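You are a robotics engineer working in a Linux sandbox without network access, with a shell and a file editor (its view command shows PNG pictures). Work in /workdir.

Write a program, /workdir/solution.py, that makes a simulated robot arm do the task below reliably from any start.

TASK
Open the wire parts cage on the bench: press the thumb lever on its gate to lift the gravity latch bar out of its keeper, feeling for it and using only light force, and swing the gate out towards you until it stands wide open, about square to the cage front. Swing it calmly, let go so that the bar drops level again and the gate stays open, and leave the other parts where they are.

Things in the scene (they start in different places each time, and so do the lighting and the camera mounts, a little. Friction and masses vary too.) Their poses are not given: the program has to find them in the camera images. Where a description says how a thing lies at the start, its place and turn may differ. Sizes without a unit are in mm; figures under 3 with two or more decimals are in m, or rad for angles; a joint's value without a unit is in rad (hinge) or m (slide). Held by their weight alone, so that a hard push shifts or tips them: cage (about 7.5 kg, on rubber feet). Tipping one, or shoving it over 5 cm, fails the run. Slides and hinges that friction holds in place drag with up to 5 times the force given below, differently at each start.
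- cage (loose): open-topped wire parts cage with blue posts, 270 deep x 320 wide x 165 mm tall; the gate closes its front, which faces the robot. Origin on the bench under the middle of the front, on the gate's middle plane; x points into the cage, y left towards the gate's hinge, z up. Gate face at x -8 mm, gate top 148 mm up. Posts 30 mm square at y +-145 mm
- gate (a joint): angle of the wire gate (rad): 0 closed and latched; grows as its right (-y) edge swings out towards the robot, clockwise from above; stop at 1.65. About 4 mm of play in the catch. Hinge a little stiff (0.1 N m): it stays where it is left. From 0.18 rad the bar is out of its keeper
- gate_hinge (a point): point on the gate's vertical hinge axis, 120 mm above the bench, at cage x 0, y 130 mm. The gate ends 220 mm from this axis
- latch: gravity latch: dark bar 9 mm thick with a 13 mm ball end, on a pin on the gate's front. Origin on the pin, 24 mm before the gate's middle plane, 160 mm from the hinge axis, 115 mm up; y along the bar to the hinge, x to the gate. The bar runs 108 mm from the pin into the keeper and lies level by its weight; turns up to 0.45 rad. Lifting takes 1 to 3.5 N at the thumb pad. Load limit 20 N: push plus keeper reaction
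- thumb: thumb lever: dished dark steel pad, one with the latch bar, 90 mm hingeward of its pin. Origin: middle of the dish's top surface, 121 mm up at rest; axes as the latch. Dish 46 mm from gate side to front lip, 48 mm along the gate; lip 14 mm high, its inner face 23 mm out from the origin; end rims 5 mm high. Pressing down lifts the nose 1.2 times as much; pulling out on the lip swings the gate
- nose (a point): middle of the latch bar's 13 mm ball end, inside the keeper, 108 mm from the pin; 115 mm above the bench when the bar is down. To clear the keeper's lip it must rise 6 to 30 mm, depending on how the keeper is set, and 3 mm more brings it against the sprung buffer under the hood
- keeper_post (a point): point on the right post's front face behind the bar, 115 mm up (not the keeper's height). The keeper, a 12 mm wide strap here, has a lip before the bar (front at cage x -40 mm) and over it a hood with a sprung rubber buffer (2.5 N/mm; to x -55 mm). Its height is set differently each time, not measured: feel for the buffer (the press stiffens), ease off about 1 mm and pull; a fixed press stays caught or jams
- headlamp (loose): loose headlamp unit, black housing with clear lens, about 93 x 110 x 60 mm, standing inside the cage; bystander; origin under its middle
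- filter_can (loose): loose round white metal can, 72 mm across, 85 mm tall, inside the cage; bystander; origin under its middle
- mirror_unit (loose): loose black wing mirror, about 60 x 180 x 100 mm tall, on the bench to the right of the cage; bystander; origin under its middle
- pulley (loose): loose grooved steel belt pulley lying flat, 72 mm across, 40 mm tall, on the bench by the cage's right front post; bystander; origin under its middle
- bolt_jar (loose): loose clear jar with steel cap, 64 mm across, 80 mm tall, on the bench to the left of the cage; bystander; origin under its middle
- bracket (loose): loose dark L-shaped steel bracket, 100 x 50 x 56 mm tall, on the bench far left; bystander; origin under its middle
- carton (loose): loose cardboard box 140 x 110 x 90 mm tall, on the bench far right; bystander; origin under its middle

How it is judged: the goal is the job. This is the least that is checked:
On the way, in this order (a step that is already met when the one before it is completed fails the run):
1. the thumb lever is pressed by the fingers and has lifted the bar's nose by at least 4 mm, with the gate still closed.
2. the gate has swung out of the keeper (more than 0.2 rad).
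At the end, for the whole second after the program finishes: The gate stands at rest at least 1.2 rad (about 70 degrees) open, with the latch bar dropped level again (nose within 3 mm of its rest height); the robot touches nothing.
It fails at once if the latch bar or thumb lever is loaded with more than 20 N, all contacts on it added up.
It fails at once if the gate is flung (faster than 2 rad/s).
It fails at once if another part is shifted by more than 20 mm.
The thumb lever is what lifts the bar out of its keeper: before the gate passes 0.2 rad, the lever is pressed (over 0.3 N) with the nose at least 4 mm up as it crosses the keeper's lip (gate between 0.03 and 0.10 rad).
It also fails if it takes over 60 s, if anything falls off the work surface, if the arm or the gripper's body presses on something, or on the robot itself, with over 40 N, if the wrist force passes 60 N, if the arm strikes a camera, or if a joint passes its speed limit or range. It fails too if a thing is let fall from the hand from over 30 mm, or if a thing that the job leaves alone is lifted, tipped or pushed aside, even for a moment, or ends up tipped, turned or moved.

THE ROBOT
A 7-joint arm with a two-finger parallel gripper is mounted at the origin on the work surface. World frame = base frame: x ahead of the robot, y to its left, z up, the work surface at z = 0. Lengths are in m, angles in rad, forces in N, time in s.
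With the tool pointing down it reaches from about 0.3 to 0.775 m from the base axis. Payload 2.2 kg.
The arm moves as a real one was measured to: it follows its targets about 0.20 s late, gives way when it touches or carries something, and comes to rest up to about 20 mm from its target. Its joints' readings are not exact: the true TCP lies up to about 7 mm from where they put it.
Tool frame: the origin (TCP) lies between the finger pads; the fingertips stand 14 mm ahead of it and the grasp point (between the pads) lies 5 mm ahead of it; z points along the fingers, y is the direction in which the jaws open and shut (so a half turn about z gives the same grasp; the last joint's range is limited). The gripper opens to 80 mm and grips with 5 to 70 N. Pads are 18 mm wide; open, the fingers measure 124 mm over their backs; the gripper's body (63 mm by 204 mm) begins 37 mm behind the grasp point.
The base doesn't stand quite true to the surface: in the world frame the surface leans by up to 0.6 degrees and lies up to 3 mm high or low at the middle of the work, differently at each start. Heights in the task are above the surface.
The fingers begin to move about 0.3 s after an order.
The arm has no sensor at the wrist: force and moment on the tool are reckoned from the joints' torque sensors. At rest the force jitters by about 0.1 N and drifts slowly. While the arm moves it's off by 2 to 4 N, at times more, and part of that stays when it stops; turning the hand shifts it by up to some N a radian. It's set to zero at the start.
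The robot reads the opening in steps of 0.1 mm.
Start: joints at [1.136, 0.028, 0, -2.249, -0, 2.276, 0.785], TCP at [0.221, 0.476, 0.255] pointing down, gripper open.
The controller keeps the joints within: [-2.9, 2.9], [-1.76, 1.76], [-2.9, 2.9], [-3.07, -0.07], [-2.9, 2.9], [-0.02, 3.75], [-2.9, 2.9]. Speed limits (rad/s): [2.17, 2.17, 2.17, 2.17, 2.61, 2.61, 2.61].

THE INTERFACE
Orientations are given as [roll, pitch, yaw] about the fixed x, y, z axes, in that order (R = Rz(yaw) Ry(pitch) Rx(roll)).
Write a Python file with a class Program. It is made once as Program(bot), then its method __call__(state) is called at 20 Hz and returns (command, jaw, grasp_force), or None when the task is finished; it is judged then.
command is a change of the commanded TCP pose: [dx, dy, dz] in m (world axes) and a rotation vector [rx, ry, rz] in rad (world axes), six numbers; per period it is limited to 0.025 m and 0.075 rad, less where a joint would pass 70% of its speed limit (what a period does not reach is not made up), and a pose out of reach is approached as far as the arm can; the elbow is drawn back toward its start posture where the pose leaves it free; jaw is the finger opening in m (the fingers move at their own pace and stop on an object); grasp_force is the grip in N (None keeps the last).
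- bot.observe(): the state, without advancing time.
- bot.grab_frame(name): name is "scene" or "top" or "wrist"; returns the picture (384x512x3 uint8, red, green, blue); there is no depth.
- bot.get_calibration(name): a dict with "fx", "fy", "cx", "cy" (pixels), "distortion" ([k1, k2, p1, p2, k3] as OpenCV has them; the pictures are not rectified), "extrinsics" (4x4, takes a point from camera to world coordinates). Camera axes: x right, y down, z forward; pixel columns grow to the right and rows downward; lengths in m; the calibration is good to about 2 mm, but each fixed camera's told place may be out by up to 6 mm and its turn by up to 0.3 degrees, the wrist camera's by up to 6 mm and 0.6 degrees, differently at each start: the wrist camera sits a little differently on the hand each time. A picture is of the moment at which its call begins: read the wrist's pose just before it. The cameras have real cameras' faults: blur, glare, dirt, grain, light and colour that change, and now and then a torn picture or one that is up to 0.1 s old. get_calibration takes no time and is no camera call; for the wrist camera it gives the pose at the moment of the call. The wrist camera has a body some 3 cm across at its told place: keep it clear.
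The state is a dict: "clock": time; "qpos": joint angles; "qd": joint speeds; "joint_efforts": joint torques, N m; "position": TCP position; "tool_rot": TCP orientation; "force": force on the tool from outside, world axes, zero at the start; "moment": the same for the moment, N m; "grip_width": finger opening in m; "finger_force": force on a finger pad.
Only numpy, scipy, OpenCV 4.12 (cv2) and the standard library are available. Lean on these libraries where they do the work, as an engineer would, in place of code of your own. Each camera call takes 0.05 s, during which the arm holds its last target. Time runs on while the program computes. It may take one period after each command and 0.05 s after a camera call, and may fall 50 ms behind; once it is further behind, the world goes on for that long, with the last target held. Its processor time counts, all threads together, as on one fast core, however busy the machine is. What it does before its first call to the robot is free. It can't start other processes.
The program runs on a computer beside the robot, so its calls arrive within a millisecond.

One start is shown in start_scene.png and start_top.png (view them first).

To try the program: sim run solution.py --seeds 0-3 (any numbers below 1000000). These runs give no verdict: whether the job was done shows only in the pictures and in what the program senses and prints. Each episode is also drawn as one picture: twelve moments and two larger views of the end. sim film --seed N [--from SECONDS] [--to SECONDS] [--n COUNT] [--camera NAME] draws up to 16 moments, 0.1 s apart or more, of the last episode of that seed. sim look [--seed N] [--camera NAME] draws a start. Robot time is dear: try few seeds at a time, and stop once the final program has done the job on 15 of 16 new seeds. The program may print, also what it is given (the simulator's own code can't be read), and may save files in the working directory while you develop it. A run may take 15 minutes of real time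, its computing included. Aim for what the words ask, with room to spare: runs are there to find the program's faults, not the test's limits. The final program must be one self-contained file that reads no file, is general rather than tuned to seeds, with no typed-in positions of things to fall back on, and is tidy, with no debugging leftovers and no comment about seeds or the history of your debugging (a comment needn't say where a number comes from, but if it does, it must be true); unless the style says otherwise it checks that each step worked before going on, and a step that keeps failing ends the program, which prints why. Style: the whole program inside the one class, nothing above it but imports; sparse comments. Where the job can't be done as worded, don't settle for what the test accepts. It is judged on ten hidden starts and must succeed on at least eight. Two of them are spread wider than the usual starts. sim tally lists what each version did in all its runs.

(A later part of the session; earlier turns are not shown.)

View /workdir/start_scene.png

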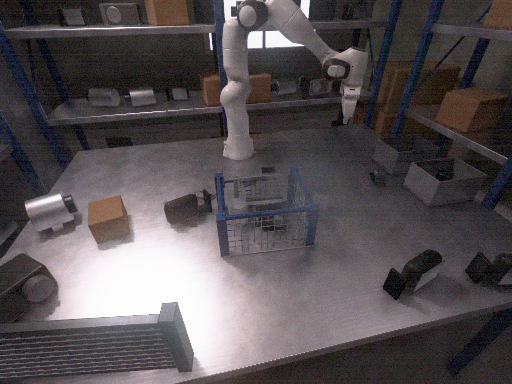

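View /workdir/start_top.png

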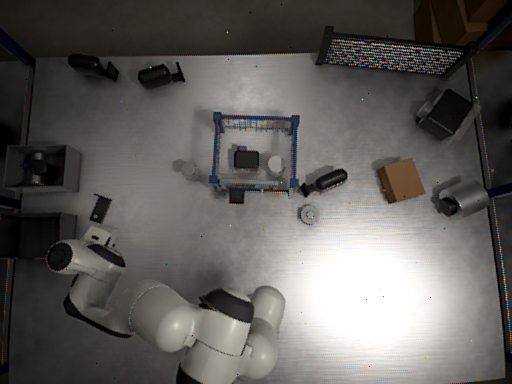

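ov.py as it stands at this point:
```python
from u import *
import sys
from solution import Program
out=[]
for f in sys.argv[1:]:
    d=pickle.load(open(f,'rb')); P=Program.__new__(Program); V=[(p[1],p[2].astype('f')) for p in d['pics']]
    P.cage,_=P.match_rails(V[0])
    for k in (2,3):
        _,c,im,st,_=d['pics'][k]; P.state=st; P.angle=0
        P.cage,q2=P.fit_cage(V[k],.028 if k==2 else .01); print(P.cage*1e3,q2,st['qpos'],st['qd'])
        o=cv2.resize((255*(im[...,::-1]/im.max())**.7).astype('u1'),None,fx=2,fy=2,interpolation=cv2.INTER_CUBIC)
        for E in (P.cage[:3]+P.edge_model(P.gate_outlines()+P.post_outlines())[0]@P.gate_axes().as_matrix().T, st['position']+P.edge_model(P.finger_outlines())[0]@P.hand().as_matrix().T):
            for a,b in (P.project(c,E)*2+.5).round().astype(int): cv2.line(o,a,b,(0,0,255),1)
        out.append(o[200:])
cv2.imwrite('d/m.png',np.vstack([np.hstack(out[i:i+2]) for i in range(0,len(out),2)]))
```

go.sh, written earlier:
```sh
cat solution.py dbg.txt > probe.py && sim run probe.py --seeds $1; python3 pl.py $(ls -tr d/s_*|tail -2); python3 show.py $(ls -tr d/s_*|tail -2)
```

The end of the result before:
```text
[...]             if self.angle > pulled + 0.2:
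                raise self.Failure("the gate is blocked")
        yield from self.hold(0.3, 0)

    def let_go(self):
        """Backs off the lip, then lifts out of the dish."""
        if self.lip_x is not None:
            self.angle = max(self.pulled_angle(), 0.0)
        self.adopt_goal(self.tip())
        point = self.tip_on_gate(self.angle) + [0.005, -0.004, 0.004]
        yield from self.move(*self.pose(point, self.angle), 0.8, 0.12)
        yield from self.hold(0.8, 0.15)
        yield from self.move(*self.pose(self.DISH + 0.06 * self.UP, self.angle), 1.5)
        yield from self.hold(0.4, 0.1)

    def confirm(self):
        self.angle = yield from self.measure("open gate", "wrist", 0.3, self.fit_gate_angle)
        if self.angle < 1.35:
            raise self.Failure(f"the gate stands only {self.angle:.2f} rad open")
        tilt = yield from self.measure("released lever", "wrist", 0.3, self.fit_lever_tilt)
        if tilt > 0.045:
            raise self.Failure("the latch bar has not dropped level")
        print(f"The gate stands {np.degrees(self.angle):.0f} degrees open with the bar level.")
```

```bash
cd /workdir; sim run solution.py --seeds 100-103 | tee d/f1.txt; cp $(grep 'seed 100 drawn' d/f1.txt | sed 's/.*picture: //') d/e.png
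```

View /workdir/d/e.png

```text
seed 100: ran (41.41 s, 0.76 s of it while the program computed)
  peaks (forces smoothed over 0.04 s; joint_speed as a share of its limit): {'wrist_N': 6.07, 'joint_speed': 0.45}
  printed:
    The gate stands 88 degrees open with the bar level.
seed 101: ran (40.43 s, 0.82 s of it while the program computed)
  peaks (forces smoothed over 0.04 s; joint_speed as a share of its limit): {'wrist_N': 5.24, 'joint_speed': 0.57}
  printed:
    The gate stands 88 degrees open with the bar level.
seed 102: ran (41.51 s, 0.91 s of it while the program computed)
  peaks (forces smoothed over 0.04 s; joint_speed as a share of its limit): {'wrist_N': 6.39, 'joint_speed': 0.46}
  printed:
    The gate stands 90 degrees open with the bar level.
seed 103: ran (41.48 s, 0.93 s of it while the program computed)
  peaks (forces smoothed over 0.04 s; joint_speed as a share of its limit): {'wrist_N': 5.75, 'joint_speed': 0.52}
  printed:
    The gate stands 88 degrees open with the bar level.
seed 100 drawn, picture: /workdir/pics/film_23_100.png
seed 101 drawn, picture: /workdir/pics/film_23_101.png
seed 102 drawn, picture: /workdir/pics/film_23_102.png
seed 103 drawn, picture: /workdir/pics/film_23_103.png
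4 run
```

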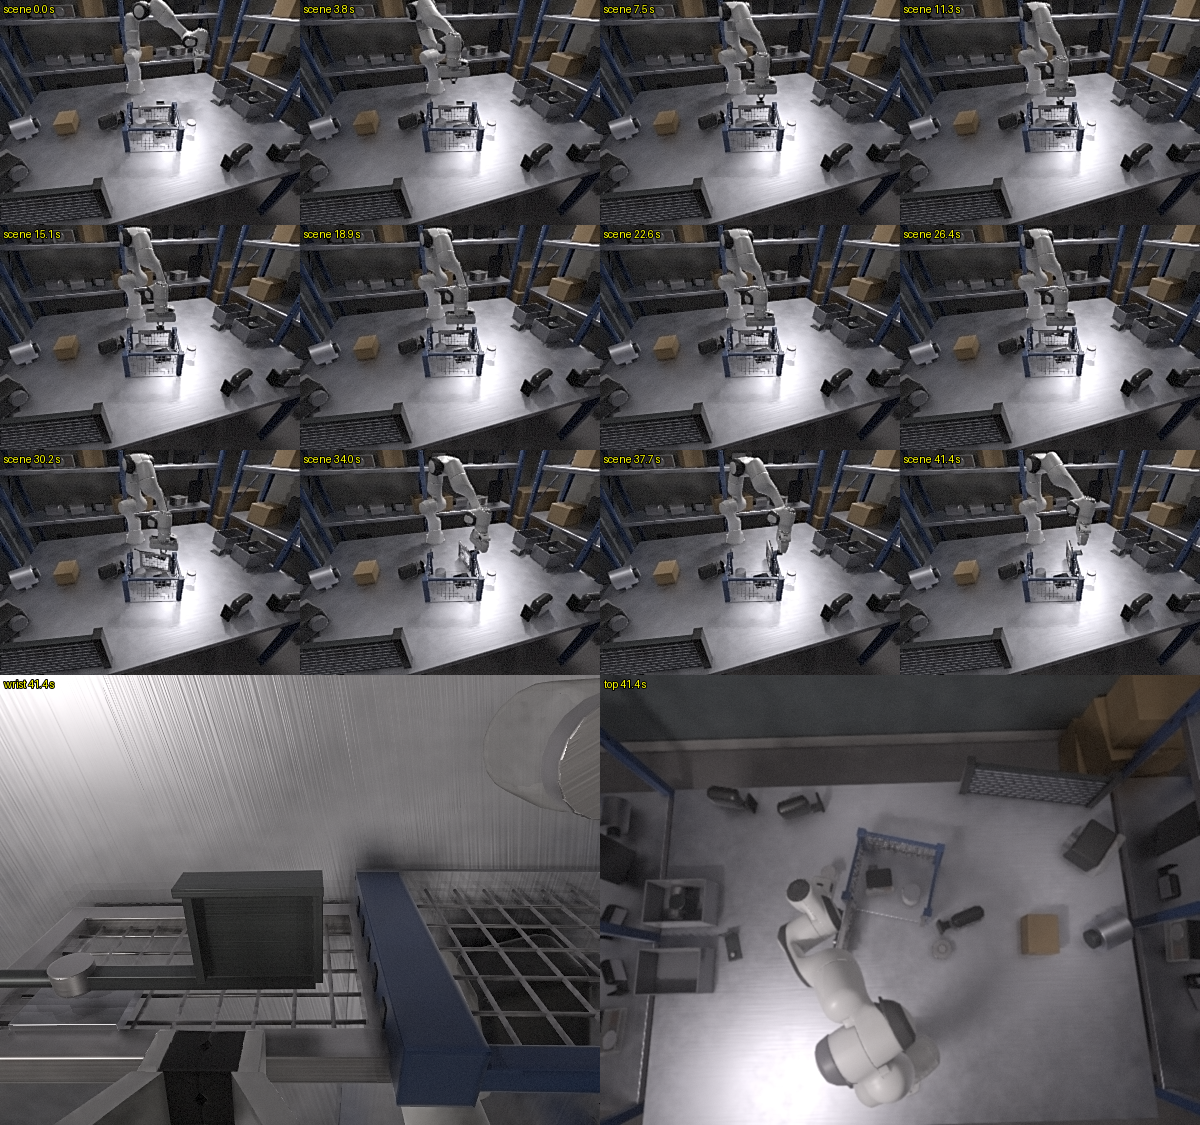

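```bash
cd /workdir; for r in 104-107 108-111 112-115; do sim run solution.py --seeds $r | tee d/f_$r.txt | grep -v drawn; [ $(grep -c 'degrees open' d/f_$r.txt) = 4 ] || break; done
python3 -c "
import cv2,glob,re,numpy as np
F=sorted(re.findall(r'seed (\d+) drawn, picture: (\S+)',''.join(open(f).read() for f in glob.glob('d/f*.txt'))))
I=[cv2.putText(cv2.resize(cv2.imread(p)[675:],(660,248),interpolation=cv2.INTER_AREA),s,(120,20),0,.6,(0,0,255),2) for s,p in F]
while len(I)%3: I.append(I[0]*0)
cv2.imwrite('d/e.png',np.vstack([np.hstack(I[i:i+3]) for i in range(0,len(I),3)]))"; sim tally
```

View /workdir/d/e.png

```text
seed 104: ran (41.78 s, 0.93 s of it while the program computed)
  peaks (forces smoothed over 0.04 s; joint_speed as a share of its limit): {'wrist_N': 4.82, 'joint_speed': 0.43}
  printed:
    The gate stands 91 degrees open with the bar level.
seed 105: ran (28.11 s, 0.61 s of it while the program computed)
  peaks (forces smoothed over 0.04 s; joint_speed as a share of its limit): {'wrist_N': 14.29, 'joint_speed': 0.45}
  printed:
    Stopped: did not feel the buffer where it should be.
seed 106: ran (42.43 s, 0.92 s of it while the program computed)
  peaks (forces smoothed over 0.04 s; joint_speed as a share of its limit): {'wrist_N': 4.69, 'joint_speed': 0.59}
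  printed:
    The gate stands 87 degrees open with the bar level.
seed 107: ran (40.58 s, 0.78 s of it while the program computed)
  peaks (forces smoothed over 0.04 s; joint_speed as a share of its limit): {'wrist_N': 9.29, 'joint_speed': 0.51}
  printed:
    The gate stands 89 degrees open with the bar level.
4 run
version 1, probe.py: 1 runs, on seeds 0; peak wrist force 0 N, highest fall 0 mm, largest shift of a thing to be left alone 0 mm
version 2, probe.py: 2 runs, on seeds 0-1; peak wrist force 1 N, highest fall 0 mm, largest shift of a thing to be left alone 0 mm
version 3, probe.py: 2 runs, on seeds 0-1; peak wrist force 0 N, highest fall 0 mm, largest shift of a thing to be left alone 0 mm
version 4, probe.py: 2 runs, on seeds 0-1; peak wrist force 20 N, highest fall 0 mm, largest shift of a thing to be left alone 0 mm
version 5, probe.py: 2 runs, on seeds 0-1; peak wrist force 11 N, highest fall 0 mm, largest shift of a thing to be left alone 0 mm
version 6, probe.py: 4 runs, on seeds 1-4; peak wrist force 20 N, highest fall 0 mm, largest shift of a thing to be left alone 0 mm
version 7, probe.py: 4 runs, on seeds 2-3,5-6; peak wrist force 6 N, highest fall 0 mm, largest shift of a thing to be left alone 0 mm
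version 8, probe.py: 1 runs, on seeds 0; peak wrist force 13 N, highest fall 0 mm, largest shift of a thing to be left alone 0 mm
version 9, probe.py: 1 runs, on seeds 0; peak wrist force 8 N, highest fall 0 mm, largest shift of a thing to be left alone 0 mm
version 10, solution.py as it stands: 8 runs, on seeds 100-107; peak wrist force 14 N, highest fall 0 mm, largest shift of a thing to be left alone 0 mm
```

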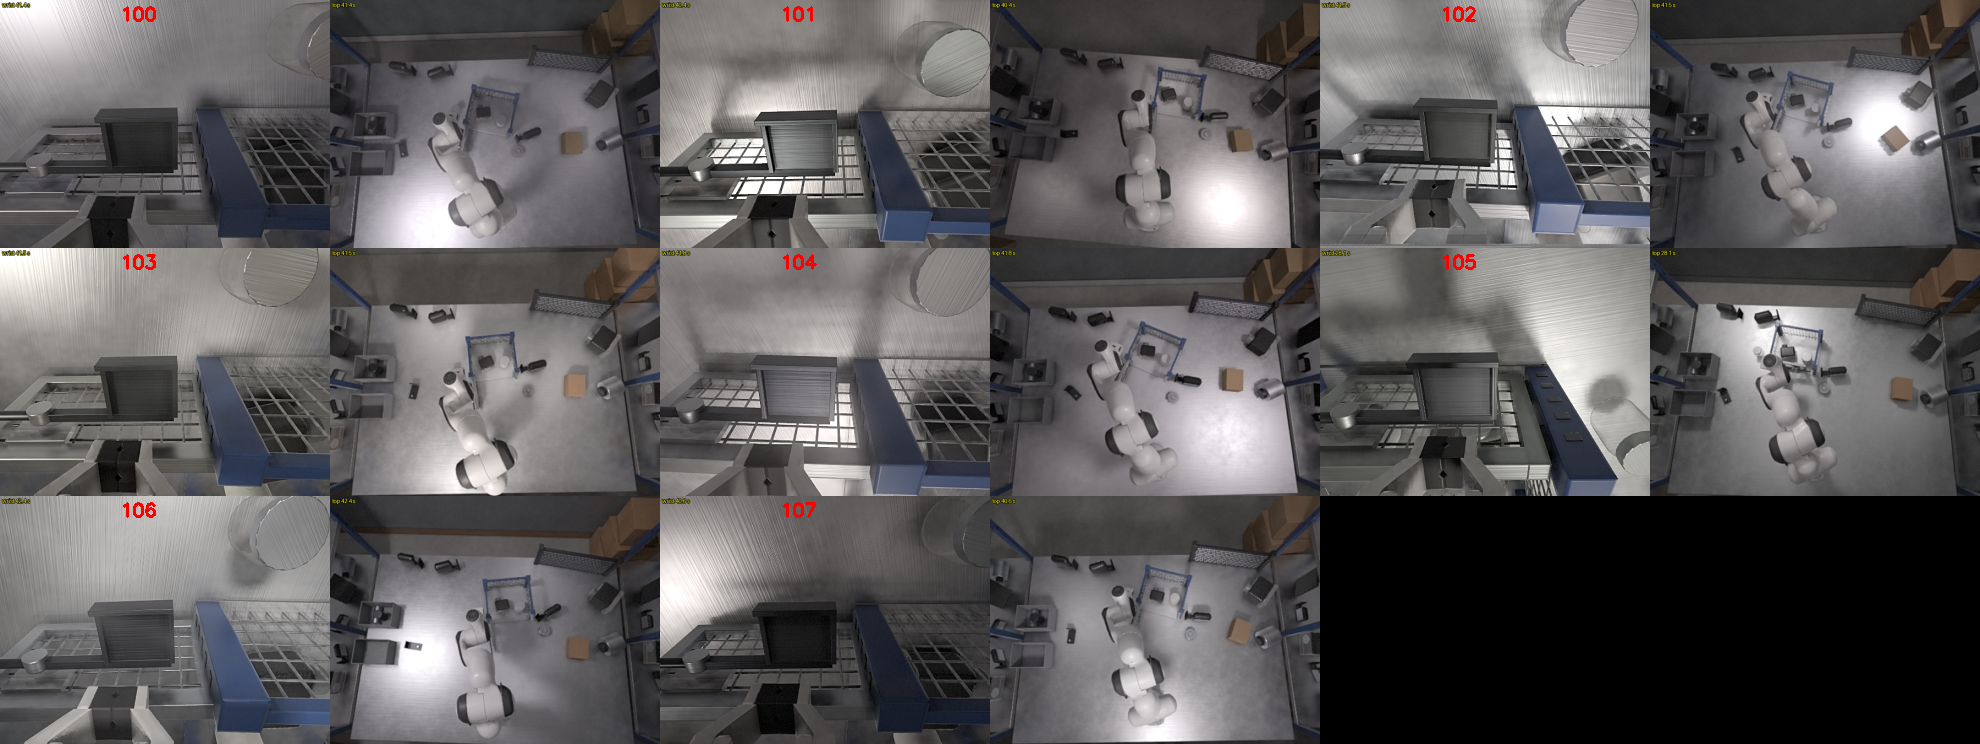

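```bash
cd /workdir; sh go.sh 105,107; python3 ov.py $(ls -tr d/s_*|tail -2)
```

View /workdir/d/p.png

View /workdir/d/m.png

```text
seed 105: ran (28.4 s, 0.7 s of it while the program computed)
  peaks (forces smoothed over 0.04 s; joint_speed as a share of its limit): {'wrist_N': 14.72, 'joint_speed': 0.45}
  printed:
    rails [ 573.5  163.1    0.  -160. ] 0.53
    fingers [-4.1 -1.8  2.6] 0.78
    cage [ 570.7  151.7    3.5 -161.2] 0.5 t 5.075
    cage [ 571.4  154.4   -3.5 -163.9] 0.35 t 7.5
    Stopped: did not feel the buffer where it should be.
    d/s_18216617.pkl
seed 107: ran (40.68 s, 0.97 s of it while the program computed)
  peaks (forces smoothed over 0.04 s; joint_speed as a share of its limit): {'wrist_N': 9.19, 'joint_speed': 0.51}
  printed:
    rails [ 600.   -61.2    0.  -260. ] 0.77
    fingers [-0.7 -2.4 -0.2] 0.71
    cage [ 604.5  -59.6   -1.6 -278.7] 0.54 t 5.075
    cage [ 603.8  -56.2   -0.2 -274.5] 0.39 t 7.4583
    tilt [0.21 0.83] lip -65.5 pad 123.4 [-62.9  58.9 108. ] t 21.6917
    pull True z err 0.00 0.27 drag 6.3 lag 0.13 t 29.5417
    gate [1.538 0.629] pulled 1.556
    tilt [-0.04  0.76] lip -65.5 pad 123.4 [-53.7  60.2 181.4] t 39.1417
    The gate stands 88 degrees open with the bar level.
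    d/s_18250021.pkl
seed 105 drawn, picture: /workdir/pics/film_29_105.png
seed 107 drawn, picture: /workdir/pics/film_29_107.png
2 run
[ 570.772  151.699    3.519 -161.204] 0.5008157153912348 [ 0.585 -0.012 -0.193 -2.265 -0.101  2.337 -1.733] [-0.052 -0.     0.054 -0.     0.002  0.     0.001]
[ 571.421  154.411   -3.575 -164.394] 0.34567026500859116 [ 0.506  0.262 -0.102 -2.194 -0.073  2.544 -1.733] [-0.022  0.     0.021 -0.001 -0.001  0.001  0.   ]
[ 604.688  -59.377   -1.914 -280.093] 0.5431505996712165 [ 0.321 -0.039 -0.352 -2.298 -0.068  2.36  -2.077] [-0.099  0.001  0.102 -0.     0.004  0.003 -0.001]
[ 603.906  -56.241   -0.295 -274.422] 0.39359867564940504 [ 0.187  0.268 -0.159 -2.21   0.01   2.578 -2.06 ] [-0.044  0.002  0.046 -0.001  0.     0.002  0.01 ]
```

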